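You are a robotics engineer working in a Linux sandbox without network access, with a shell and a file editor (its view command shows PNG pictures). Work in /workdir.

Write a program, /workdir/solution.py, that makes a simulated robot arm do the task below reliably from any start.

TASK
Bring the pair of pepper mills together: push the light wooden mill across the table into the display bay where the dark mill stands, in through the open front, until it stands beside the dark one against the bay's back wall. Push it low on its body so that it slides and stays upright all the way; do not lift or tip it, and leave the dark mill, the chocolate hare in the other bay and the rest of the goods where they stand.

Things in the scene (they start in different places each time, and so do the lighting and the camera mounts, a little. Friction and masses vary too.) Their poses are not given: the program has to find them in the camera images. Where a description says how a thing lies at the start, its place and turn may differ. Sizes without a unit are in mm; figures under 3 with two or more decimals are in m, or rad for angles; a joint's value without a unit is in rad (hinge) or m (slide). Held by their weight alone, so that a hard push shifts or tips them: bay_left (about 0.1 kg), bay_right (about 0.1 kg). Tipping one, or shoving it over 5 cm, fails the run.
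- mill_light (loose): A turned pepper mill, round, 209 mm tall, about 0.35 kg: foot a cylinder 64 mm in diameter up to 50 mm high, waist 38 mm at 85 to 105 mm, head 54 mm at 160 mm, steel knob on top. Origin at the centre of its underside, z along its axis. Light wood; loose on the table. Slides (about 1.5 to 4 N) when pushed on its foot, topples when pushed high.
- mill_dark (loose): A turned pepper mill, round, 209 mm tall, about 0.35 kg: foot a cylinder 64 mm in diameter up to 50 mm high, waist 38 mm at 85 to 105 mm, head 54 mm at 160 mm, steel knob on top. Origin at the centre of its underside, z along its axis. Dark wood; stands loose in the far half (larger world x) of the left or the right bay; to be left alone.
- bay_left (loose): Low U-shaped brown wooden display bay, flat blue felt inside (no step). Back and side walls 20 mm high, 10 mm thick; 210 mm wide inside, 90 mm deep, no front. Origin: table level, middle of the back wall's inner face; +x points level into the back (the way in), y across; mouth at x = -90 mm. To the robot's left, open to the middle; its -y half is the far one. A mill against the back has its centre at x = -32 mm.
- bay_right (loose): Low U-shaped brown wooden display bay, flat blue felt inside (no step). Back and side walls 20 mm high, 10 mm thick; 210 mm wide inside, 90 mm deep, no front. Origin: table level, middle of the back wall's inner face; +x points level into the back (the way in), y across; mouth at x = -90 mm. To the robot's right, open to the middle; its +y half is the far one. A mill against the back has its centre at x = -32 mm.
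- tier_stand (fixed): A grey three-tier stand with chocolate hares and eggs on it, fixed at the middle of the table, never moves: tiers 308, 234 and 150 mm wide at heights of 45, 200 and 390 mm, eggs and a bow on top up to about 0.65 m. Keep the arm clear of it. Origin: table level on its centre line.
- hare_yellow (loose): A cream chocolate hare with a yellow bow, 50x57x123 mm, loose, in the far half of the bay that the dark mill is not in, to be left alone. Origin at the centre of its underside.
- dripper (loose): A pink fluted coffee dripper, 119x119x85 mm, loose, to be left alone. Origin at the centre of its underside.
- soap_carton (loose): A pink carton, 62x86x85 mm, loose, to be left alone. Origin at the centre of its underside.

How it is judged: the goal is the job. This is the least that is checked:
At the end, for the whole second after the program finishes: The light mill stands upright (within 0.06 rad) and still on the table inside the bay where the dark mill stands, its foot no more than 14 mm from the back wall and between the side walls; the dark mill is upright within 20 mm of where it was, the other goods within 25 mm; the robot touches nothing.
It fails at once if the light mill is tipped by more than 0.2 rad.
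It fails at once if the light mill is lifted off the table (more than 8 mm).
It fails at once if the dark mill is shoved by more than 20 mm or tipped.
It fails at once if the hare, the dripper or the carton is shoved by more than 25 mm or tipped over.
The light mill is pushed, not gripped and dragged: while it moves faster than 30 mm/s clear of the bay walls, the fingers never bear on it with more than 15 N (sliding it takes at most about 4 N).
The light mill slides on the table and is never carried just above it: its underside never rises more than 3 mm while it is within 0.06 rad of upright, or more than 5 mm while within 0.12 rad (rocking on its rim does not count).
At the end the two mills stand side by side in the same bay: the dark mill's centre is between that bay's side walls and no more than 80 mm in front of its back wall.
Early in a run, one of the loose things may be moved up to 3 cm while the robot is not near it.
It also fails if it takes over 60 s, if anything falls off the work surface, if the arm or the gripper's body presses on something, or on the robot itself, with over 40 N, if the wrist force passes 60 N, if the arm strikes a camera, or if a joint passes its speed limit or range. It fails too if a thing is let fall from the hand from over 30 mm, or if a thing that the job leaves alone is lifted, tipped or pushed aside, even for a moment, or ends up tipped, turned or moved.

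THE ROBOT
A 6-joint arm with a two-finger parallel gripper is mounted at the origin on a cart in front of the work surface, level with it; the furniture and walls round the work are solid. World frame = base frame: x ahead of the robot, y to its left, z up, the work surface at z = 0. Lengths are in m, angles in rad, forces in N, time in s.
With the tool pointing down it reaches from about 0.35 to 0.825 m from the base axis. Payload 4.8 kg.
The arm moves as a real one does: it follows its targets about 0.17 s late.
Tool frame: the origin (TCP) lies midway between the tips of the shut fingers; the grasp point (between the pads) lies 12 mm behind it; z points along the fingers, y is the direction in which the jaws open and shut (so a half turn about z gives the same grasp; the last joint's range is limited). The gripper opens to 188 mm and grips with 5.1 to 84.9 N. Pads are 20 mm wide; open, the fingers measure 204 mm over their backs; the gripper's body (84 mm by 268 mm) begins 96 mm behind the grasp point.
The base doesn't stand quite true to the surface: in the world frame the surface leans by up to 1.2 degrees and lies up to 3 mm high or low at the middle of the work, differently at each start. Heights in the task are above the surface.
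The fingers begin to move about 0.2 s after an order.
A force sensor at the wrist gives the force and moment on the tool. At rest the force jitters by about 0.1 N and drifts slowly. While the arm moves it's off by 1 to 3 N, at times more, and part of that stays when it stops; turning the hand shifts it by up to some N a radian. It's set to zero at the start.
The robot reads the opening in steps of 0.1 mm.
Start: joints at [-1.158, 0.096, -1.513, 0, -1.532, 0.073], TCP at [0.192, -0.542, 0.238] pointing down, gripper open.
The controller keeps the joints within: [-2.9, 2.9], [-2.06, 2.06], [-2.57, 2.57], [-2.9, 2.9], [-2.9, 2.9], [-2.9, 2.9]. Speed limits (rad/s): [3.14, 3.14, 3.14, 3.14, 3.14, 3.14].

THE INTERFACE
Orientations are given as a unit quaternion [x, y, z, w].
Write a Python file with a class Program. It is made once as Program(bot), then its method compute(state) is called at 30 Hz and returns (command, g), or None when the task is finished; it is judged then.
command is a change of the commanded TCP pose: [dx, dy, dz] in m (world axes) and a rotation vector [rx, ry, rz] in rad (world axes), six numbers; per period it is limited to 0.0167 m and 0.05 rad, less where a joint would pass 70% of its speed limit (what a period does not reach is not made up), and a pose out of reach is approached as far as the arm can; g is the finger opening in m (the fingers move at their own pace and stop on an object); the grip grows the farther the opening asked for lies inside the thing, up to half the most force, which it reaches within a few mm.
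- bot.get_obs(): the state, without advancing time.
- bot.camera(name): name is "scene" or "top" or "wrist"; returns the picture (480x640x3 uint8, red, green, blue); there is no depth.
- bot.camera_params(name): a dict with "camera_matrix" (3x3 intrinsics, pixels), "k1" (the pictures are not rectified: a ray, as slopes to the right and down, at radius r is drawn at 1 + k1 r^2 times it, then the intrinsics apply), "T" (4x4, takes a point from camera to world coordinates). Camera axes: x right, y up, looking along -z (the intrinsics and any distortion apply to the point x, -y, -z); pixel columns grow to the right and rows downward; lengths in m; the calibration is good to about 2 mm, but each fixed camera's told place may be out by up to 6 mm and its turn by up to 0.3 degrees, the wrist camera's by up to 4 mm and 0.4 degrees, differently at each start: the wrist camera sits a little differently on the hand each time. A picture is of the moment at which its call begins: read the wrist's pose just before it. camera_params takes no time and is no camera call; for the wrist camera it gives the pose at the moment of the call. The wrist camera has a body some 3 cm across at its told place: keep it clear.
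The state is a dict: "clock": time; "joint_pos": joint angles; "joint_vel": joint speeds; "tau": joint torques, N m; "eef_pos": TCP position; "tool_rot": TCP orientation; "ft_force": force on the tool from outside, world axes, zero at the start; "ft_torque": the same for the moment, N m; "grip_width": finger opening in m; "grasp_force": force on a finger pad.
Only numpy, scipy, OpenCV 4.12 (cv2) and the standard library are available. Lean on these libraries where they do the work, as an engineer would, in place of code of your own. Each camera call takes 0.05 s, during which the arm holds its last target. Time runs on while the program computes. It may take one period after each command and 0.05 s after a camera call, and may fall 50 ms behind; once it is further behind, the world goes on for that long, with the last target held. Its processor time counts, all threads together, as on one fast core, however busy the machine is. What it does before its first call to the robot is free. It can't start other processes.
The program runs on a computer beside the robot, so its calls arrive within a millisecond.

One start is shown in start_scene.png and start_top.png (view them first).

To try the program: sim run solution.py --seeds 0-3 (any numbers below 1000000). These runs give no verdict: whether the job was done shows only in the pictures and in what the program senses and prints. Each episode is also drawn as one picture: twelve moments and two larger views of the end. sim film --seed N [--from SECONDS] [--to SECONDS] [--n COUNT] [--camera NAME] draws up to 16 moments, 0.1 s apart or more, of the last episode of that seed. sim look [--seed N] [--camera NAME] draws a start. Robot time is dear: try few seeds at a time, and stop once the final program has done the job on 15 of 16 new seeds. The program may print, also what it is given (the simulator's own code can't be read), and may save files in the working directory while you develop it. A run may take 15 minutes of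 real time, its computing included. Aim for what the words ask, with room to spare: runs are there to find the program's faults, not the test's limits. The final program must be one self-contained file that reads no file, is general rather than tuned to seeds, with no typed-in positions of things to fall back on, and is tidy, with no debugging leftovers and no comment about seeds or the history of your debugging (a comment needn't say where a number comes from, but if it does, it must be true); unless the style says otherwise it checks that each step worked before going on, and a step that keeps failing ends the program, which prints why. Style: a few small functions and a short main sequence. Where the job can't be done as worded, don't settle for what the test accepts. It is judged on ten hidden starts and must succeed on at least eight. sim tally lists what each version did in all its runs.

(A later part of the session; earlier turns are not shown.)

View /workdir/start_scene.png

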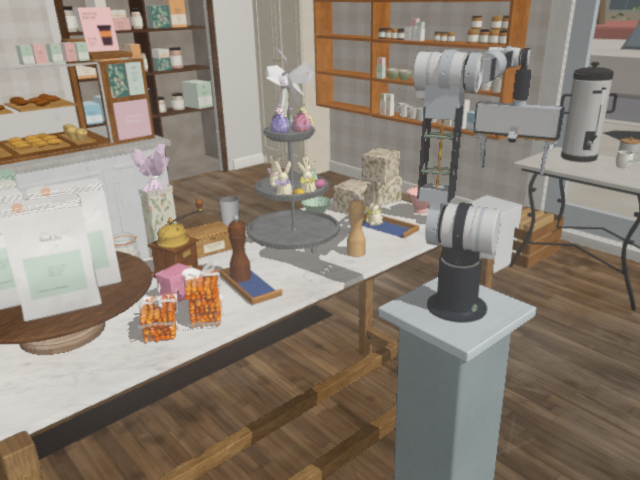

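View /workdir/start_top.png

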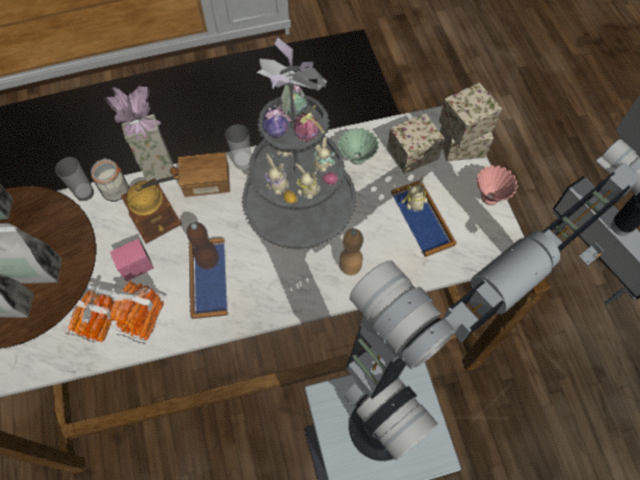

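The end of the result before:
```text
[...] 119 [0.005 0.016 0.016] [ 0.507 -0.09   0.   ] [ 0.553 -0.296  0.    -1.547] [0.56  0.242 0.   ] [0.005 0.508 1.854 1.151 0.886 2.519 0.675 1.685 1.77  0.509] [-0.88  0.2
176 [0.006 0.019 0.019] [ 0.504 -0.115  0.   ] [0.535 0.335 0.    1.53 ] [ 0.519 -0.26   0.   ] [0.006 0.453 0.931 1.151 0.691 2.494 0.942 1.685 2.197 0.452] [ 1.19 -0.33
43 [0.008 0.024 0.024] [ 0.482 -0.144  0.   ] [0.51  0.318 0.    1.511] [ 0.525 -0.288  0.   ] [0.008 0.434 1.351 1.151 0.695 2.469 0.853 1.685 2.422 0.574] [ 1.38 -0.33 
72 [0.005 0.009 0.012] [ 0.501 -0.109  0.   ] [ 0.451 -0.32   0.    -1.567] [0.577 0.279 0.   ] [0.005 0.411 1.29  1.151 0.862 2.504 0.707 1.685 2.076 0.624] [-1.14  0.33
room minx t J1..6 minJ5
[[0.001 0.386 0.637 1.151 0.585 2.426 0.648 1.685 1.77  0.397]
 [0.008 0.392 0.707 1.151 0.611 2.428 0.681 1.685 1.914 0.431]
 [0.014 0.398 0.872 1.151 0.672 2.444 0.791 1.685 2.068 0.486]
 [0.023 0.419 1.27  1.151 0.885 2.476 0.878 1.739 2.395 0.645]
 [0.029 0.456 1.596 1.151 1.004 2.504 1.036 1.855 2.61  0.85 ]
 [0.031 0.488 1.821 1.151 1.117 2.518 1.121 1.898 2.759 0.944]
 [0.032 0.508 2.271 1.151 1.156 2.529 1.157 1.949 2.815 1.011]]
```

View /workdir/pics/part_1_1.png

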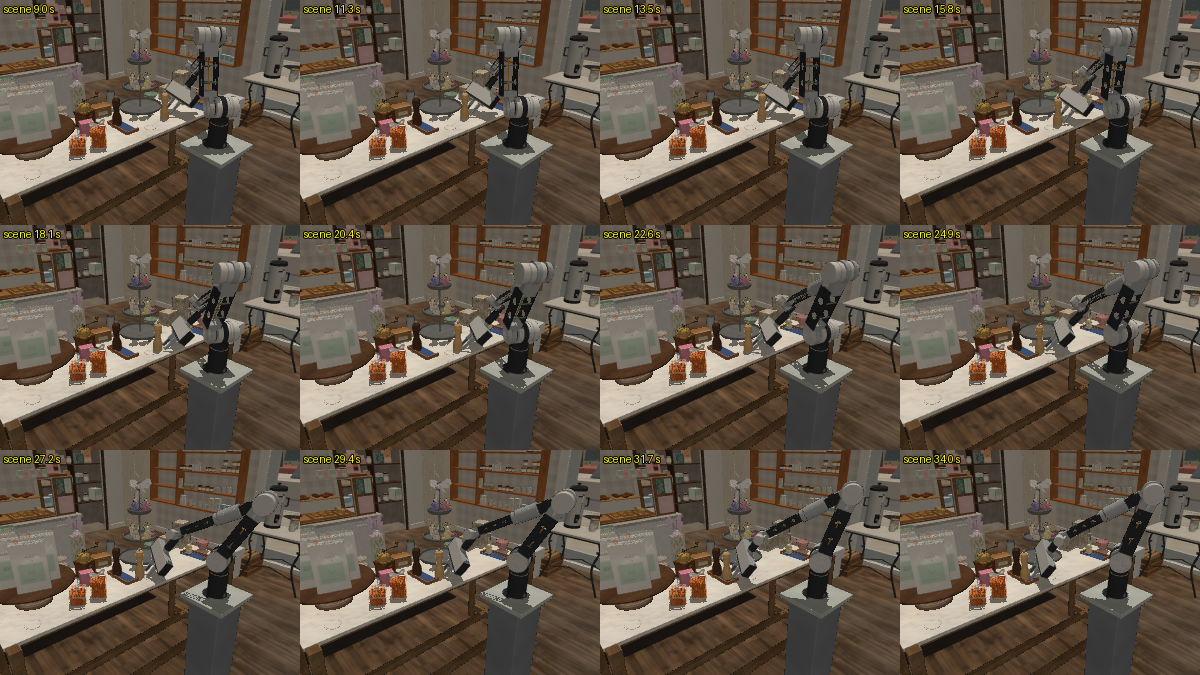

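```bash
cd /workdir; sim run solution.py --seeds 100-103; sim run solution.py --seeds 104-107
```

```text
seed 100: ran (37.33 s, 0.89 s of it while the program computed)
  peaks (forces smoothed over 0.04 s; joint_speed as a share of its limit): {'wrist_N': 4.33, 'joint_speed': 0.49}
  printed:
    Done: the mill stands 2.2 mm from the back wall
seed 101: ran (39.1 s, 0.87 s of it while the program computed)
  peaks (forces smoothed over 0.04 s; joint_speed as a share of its limit): {'wrist_N': 5.87, 'joint_speed': 0.41}
  printed:
    Done: the mill stands 1.1 mm from the back wall
seed 102: ran (37.81 s, 0.84 s of it while the program computed)
  peaks (forces smoothed over 0.04 s; joint_speed as a share of its limit): {'wrist_N': 3.9, 'joint_speed': 0.37}
  printed:
    Done: the mill stands 0.9 mm from the back wall
seed 103: ran (37.48 s, 0.94 s of it while the program computed)
  peaks (forces smoothed over 0.04 s; joint_speed as a share of its limit): {'wrist_N': 7.27, 'joint_speed': 0.35}
  printed:
    Done: the mill stands 2.7 mm from the back wall
seed 100 drawn, picture: /workdir/pics/film_56_100.png
seed 101 drawn, picture: /workdir/pics/film_56_101.png
seed 102 drawn, picture: /workdir/pics/film_56_102.png
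seed 103 drawn, picture: /workdir/pics/film_56_103.png
4 run
seed 104: ran (38.26 s, 1.12 s of it while the program computed)
  peaks (forces smoothed over 0.04 s; joint_speed as a share of its limit): {'wrist_N': 6.81, 'joint_speed': 0.52}
  printed:
    Done: the mill stands 2.7 mm from the back wall
seed 105: ran (36.02 s, 1.05 s of it while the program computed)
  peaks (forces smoothed over 0.04 s; joint_speed as a share of its limit): {'wrist_N': 5.17, 'joint_speed': 0.36}
  printed:
    Done: the mill stands 1.6 mm from the back wall
seed 106: ran (36.78 s, 1.35 s of it while the program computed)
  peaks (forces smoothed over 0.04 s; joint_speed as a share of its limit): {'wrist_N': 5.68, 'joint_speed': 0.47}
  printed:
    Done: the mill stands 0.5 mm from the back wall
seed 107: ran (37.37 s, 1.13 s of it while the program computed)
  peaks (forces smoothed over 0.04 s; joint_speed as a share of its limit): {'wrist_N': 5.0, 'joint_speed': 0.48}
  printed:
    Done: the mill stands 1.8 mm from the back wall
seed 104 drawn, picture: /workdir/pics/film_60_104.png
seed 105 drawn, picture: /workdir/pics/film_60_105.png
seed 106 drawn, picture: /workdir/pics/film_60_106.png
seed 107 drawn, picture: /workdir/pics/film_60_107.png
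4 run
```

```bash
cd /workdir; python3 -c "
import cv2,numpy as np,glob
I=[cv2.imread(glob.glob('pics/film_*_%d.png'%s)[0])[675:] for s in range(100,108)]
cv2.imwrite('pics/z.png',np.vstack([np.hstack(I[i:i+2]) for i in range(0,8,2)]))"; sim film --seed 103 --from 12 --to 33 --n 16 --camera wrist
```

View /workdir/pics/z.png

```text
picture: /workdir/pics/part_2_103.png
```

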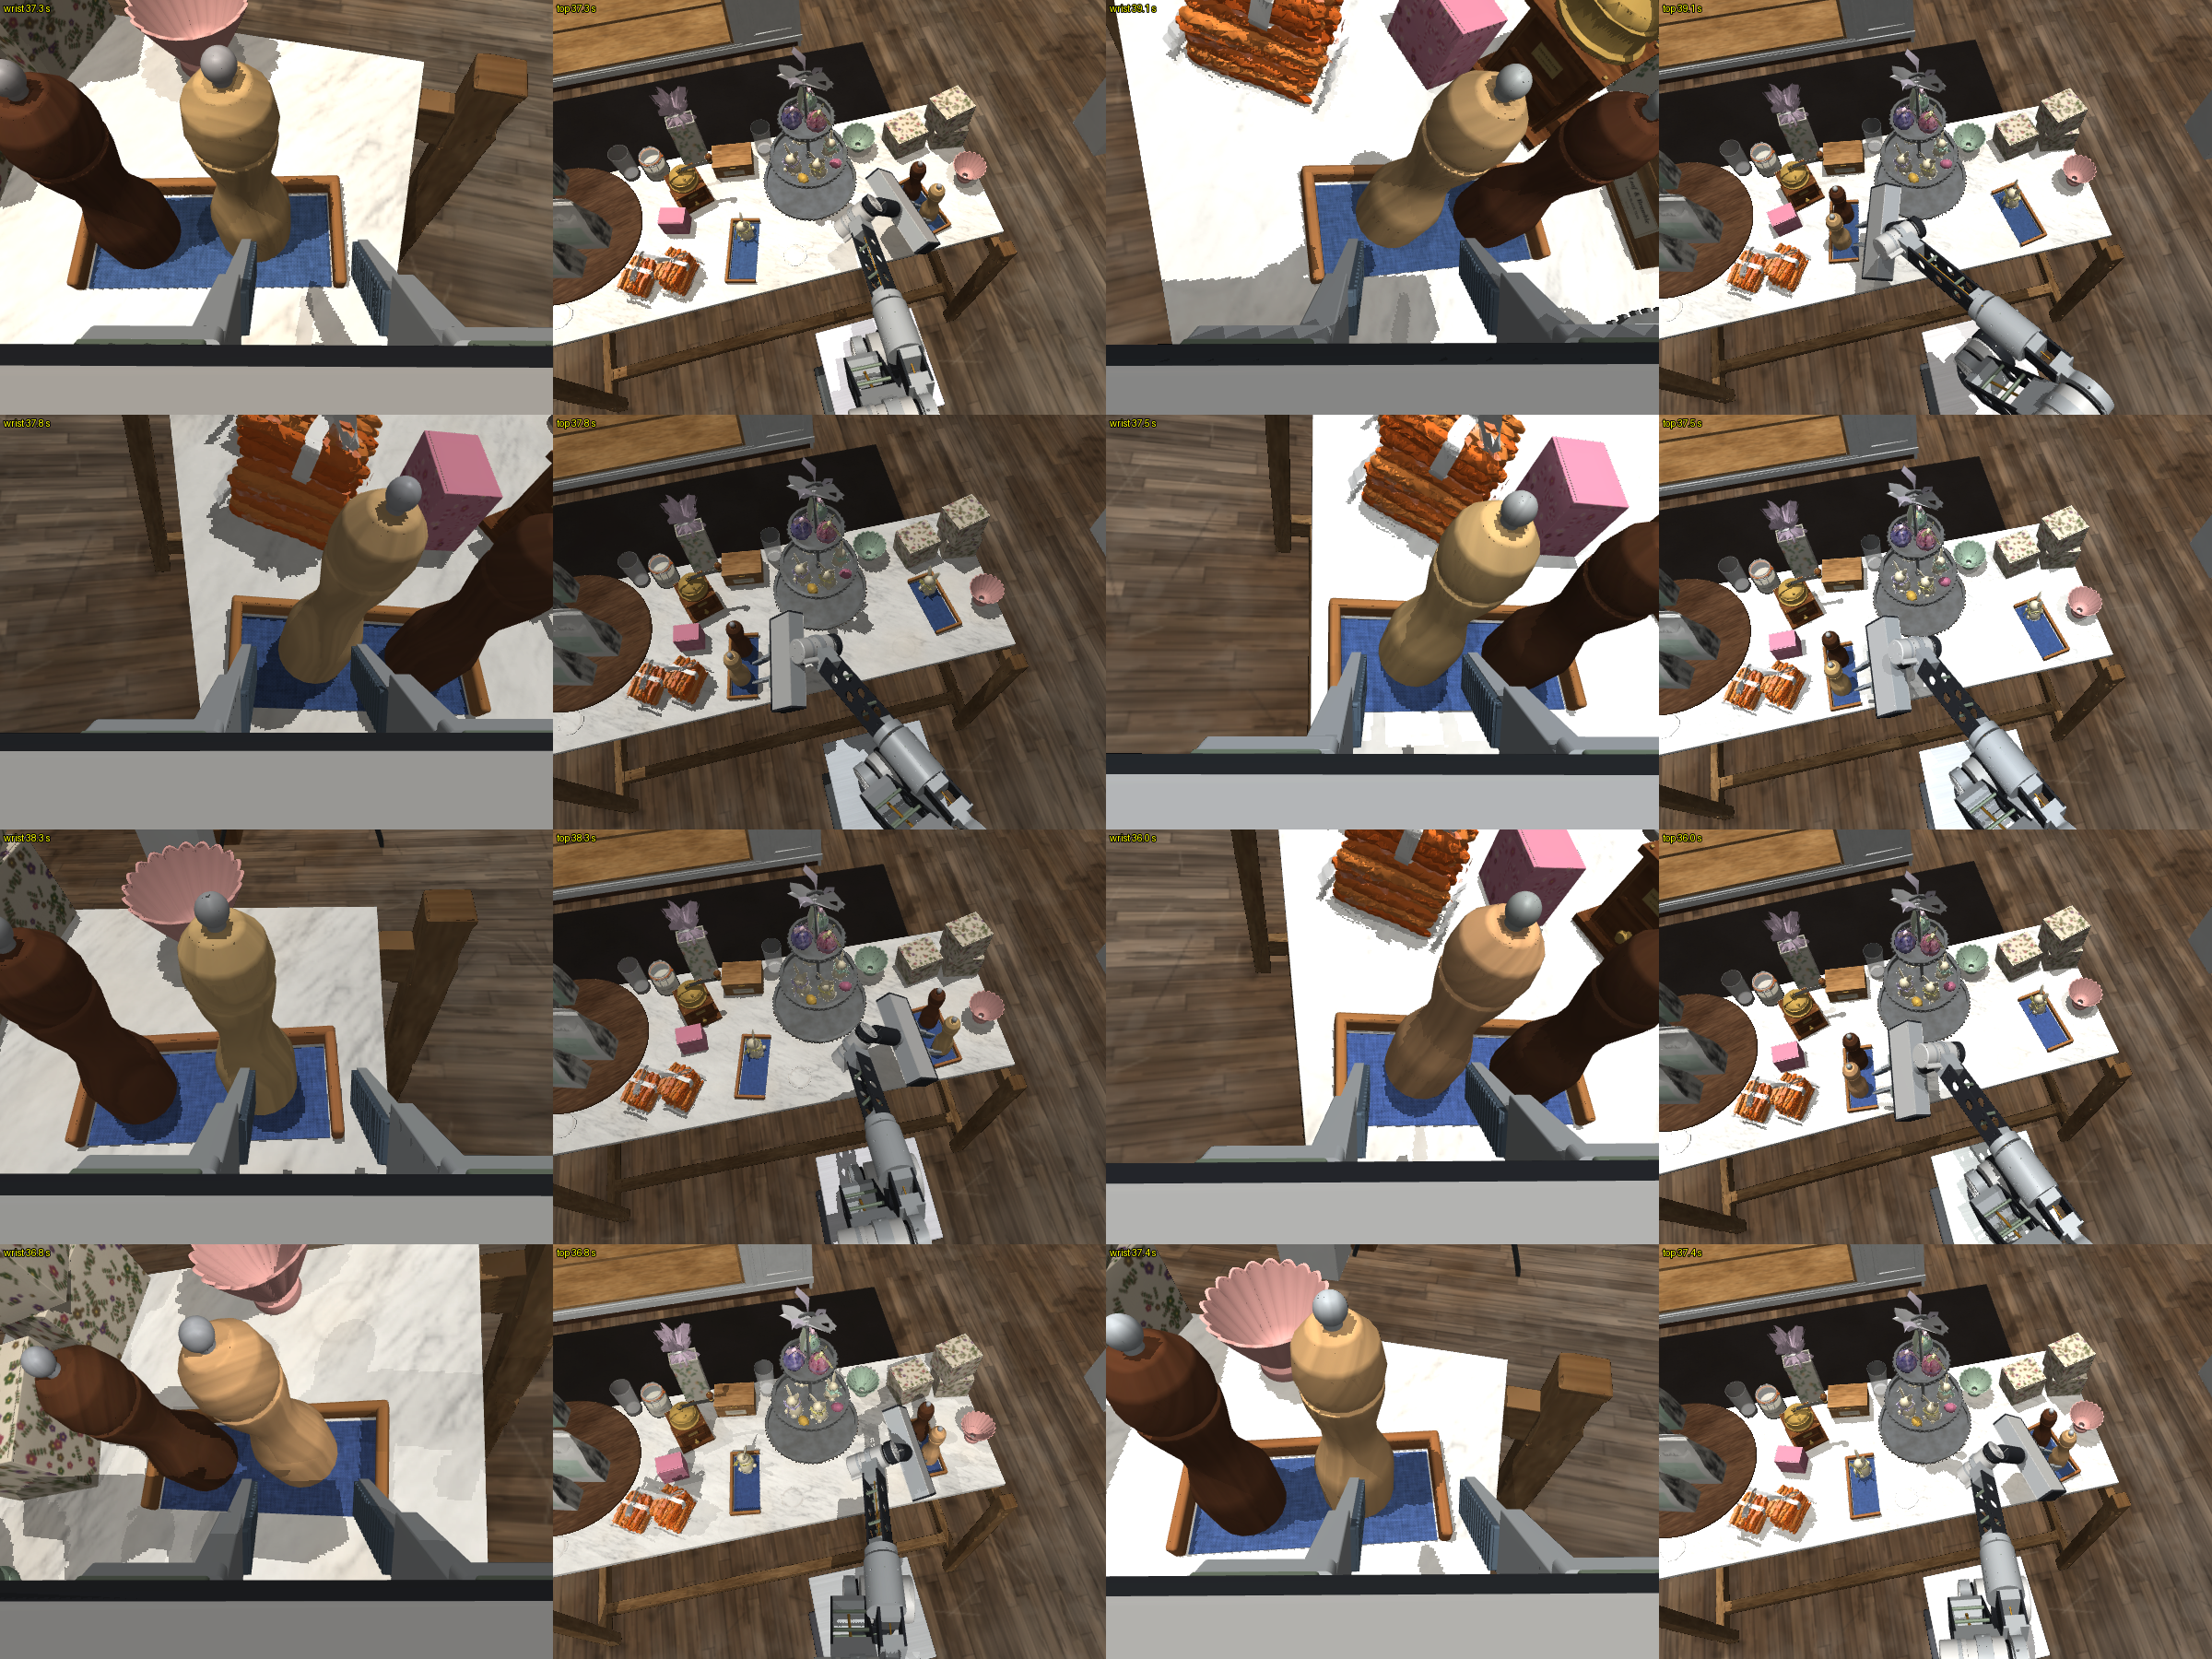

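View /workdir/pics/part_2_103.png

```bash
cd /workdir; sim run solution.py --seeds 108-111 | grep -v drawn; sim run solution.py --seeds 112-115 | grep -v drawn; python3 -c "
import cv2,numpy as np,glob
I=[cv2.imread(glob.glob('pics/film_*_%d.png'%s)[0])[675:] for s in range(108,116)]
cv2.imwrite('pics/z.png',np.vstack([np.hstack(I[i:i+2]) for i in range(0,8,2)]))"; sim tally | tail -25
```

View /workdir/pics/z.png

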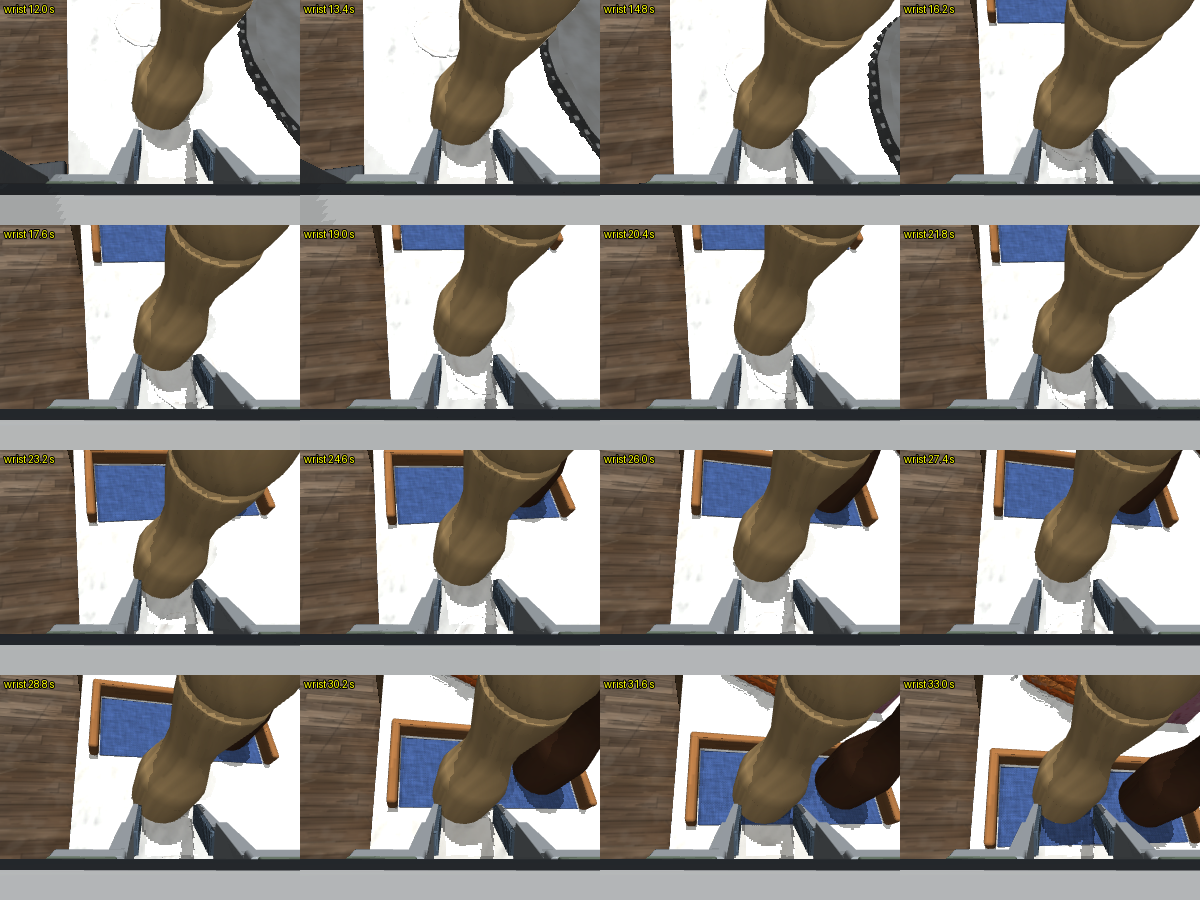

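```text
seed 108: ran (38.87 s, 1.08 s of it while the program computed)
  peaks (forces smoothed over 0.04 s; joint_speed as a share of its limit): {'wrist_N': 5.29, 'joint_speed': 0.39}
  printed:
    Done: the mill stands 0.8 mm from the back wall
seed 109: ran (36.84 s, 0.91 s of it while the program computed)
  peaks (forces smoothed over 0.04 s; joint_speed as a share of its limit): {'wrist_N': 6.35, 'joint_speed': 0.51}
  printed:
    Done: the mill stands 1.8 mm from the back wall
seed 110: ran (18.47 s, 0.81 s of it while the program computed)
  peaks (forces smoothed over 0.04 s; joint_speed as a share of its limit): {'wrist_N': 5.47, 'joint_speed': 0.51}
  printed:
    Stopped: the mill slipped out of the fingertips
seed 111: ran (38.46 s, 0.86 s of it while the program computed)
  peaks (forces smoothed over 0.04 s; joint_speed as a share of its limit): {'wrist_N': 6.58, 'joint_speed': 0.52}
  printed:
    Done: the mill stands 2.0 mm from the back wall
4 run
seed 112: ran (35.17 s, 0.8 s of it while the program computed)
  peaks (forces smoothed over 0.04 s; joint_speed as a share of its limit): {'wrist_N': 5.99, 'joint_speed': 0.33}
  printed:
    Done: the mill stands 0.3 mm from the back wall
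seed 113: ran (36.78 s, 0.88 s of it while the program computed)
  peaks (forces smoothed over 0.04 s; joint_speed as a share of its limit): {'wrist_N': 5.15, 'joint_speed': 0.39}
  printed:
    Done: the mill stands 0.8 mm from the back wall
seed 114: ran (6.5 s, 0.73 s of it while the program computed)
  peaks (forces smoothed over 0.04 s; joint_speed as a share of its limit): {'wrist_N': 2.69, 'joint_speed': 0.35}
  printed:
    Stopped: no way for the hand past the stand and the goods
seed 115: ran (39.83 s, 0.96 s of it while the program computed)
  peaks (forces smoothed over 0.04 s; joint_speed as a share of its limit): {'wrist_N': 8.33, 'joint_speed': 0.51}
  printed:
    Done: the mill stands 1.0 mm from the back wall
4 run
version 1, cap.py: 30 runs, on seeds 0-29; peak wrist force 2 N, highest fall 0 mm, largest shift of a thing to be left alone 0 mm
version 2, kin.py: 1 runs, on seeds 0; peak wrist force 3 N, highest fall 0 mm, largest shift of a thing to be left alone 0 mm
version 3, idle.py: 8 runs, on seeds 0-7; peak wrist force 2 N, highest fall 0 mm, largest shift of a thing to be left alone 0 mm
version 4, tch.py: 1 runs, on seeds 3; peak wrist force 12 N, highest fall 0 mm, largest shift of a thing to be left alone 0 mm
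version 5, dev.py: 1 runs, on seeds 0; peak wrist force 13 N, highest fall 0 mm, largest shift of a thing to be left alone 0 mm
version 6, dev.py: 3 runs, on seeds 13,20,24; peak wrist force 8 N, highest fall 0 mm, largest shift of a thing to be left alone 0 mm
version 7, dev.py: 3 runs, on seeds 13,17,22; peak wrist force 6 N, highest fall 0 mm, largest shift of a thing to be left alone 0 mm
version 8, dev.py: 5 runs, on seeds 1-4,17; peak wrist force 6 N, highest fall 0 mm, largest shift of a thing to be left alone 0 mm
version 9, solution.py as it stands: 16 runs, on seeds 100-115; peak wrist force 8 N, highest fall 0 mm, largest shift of a thing to be left alone 0 mm
```

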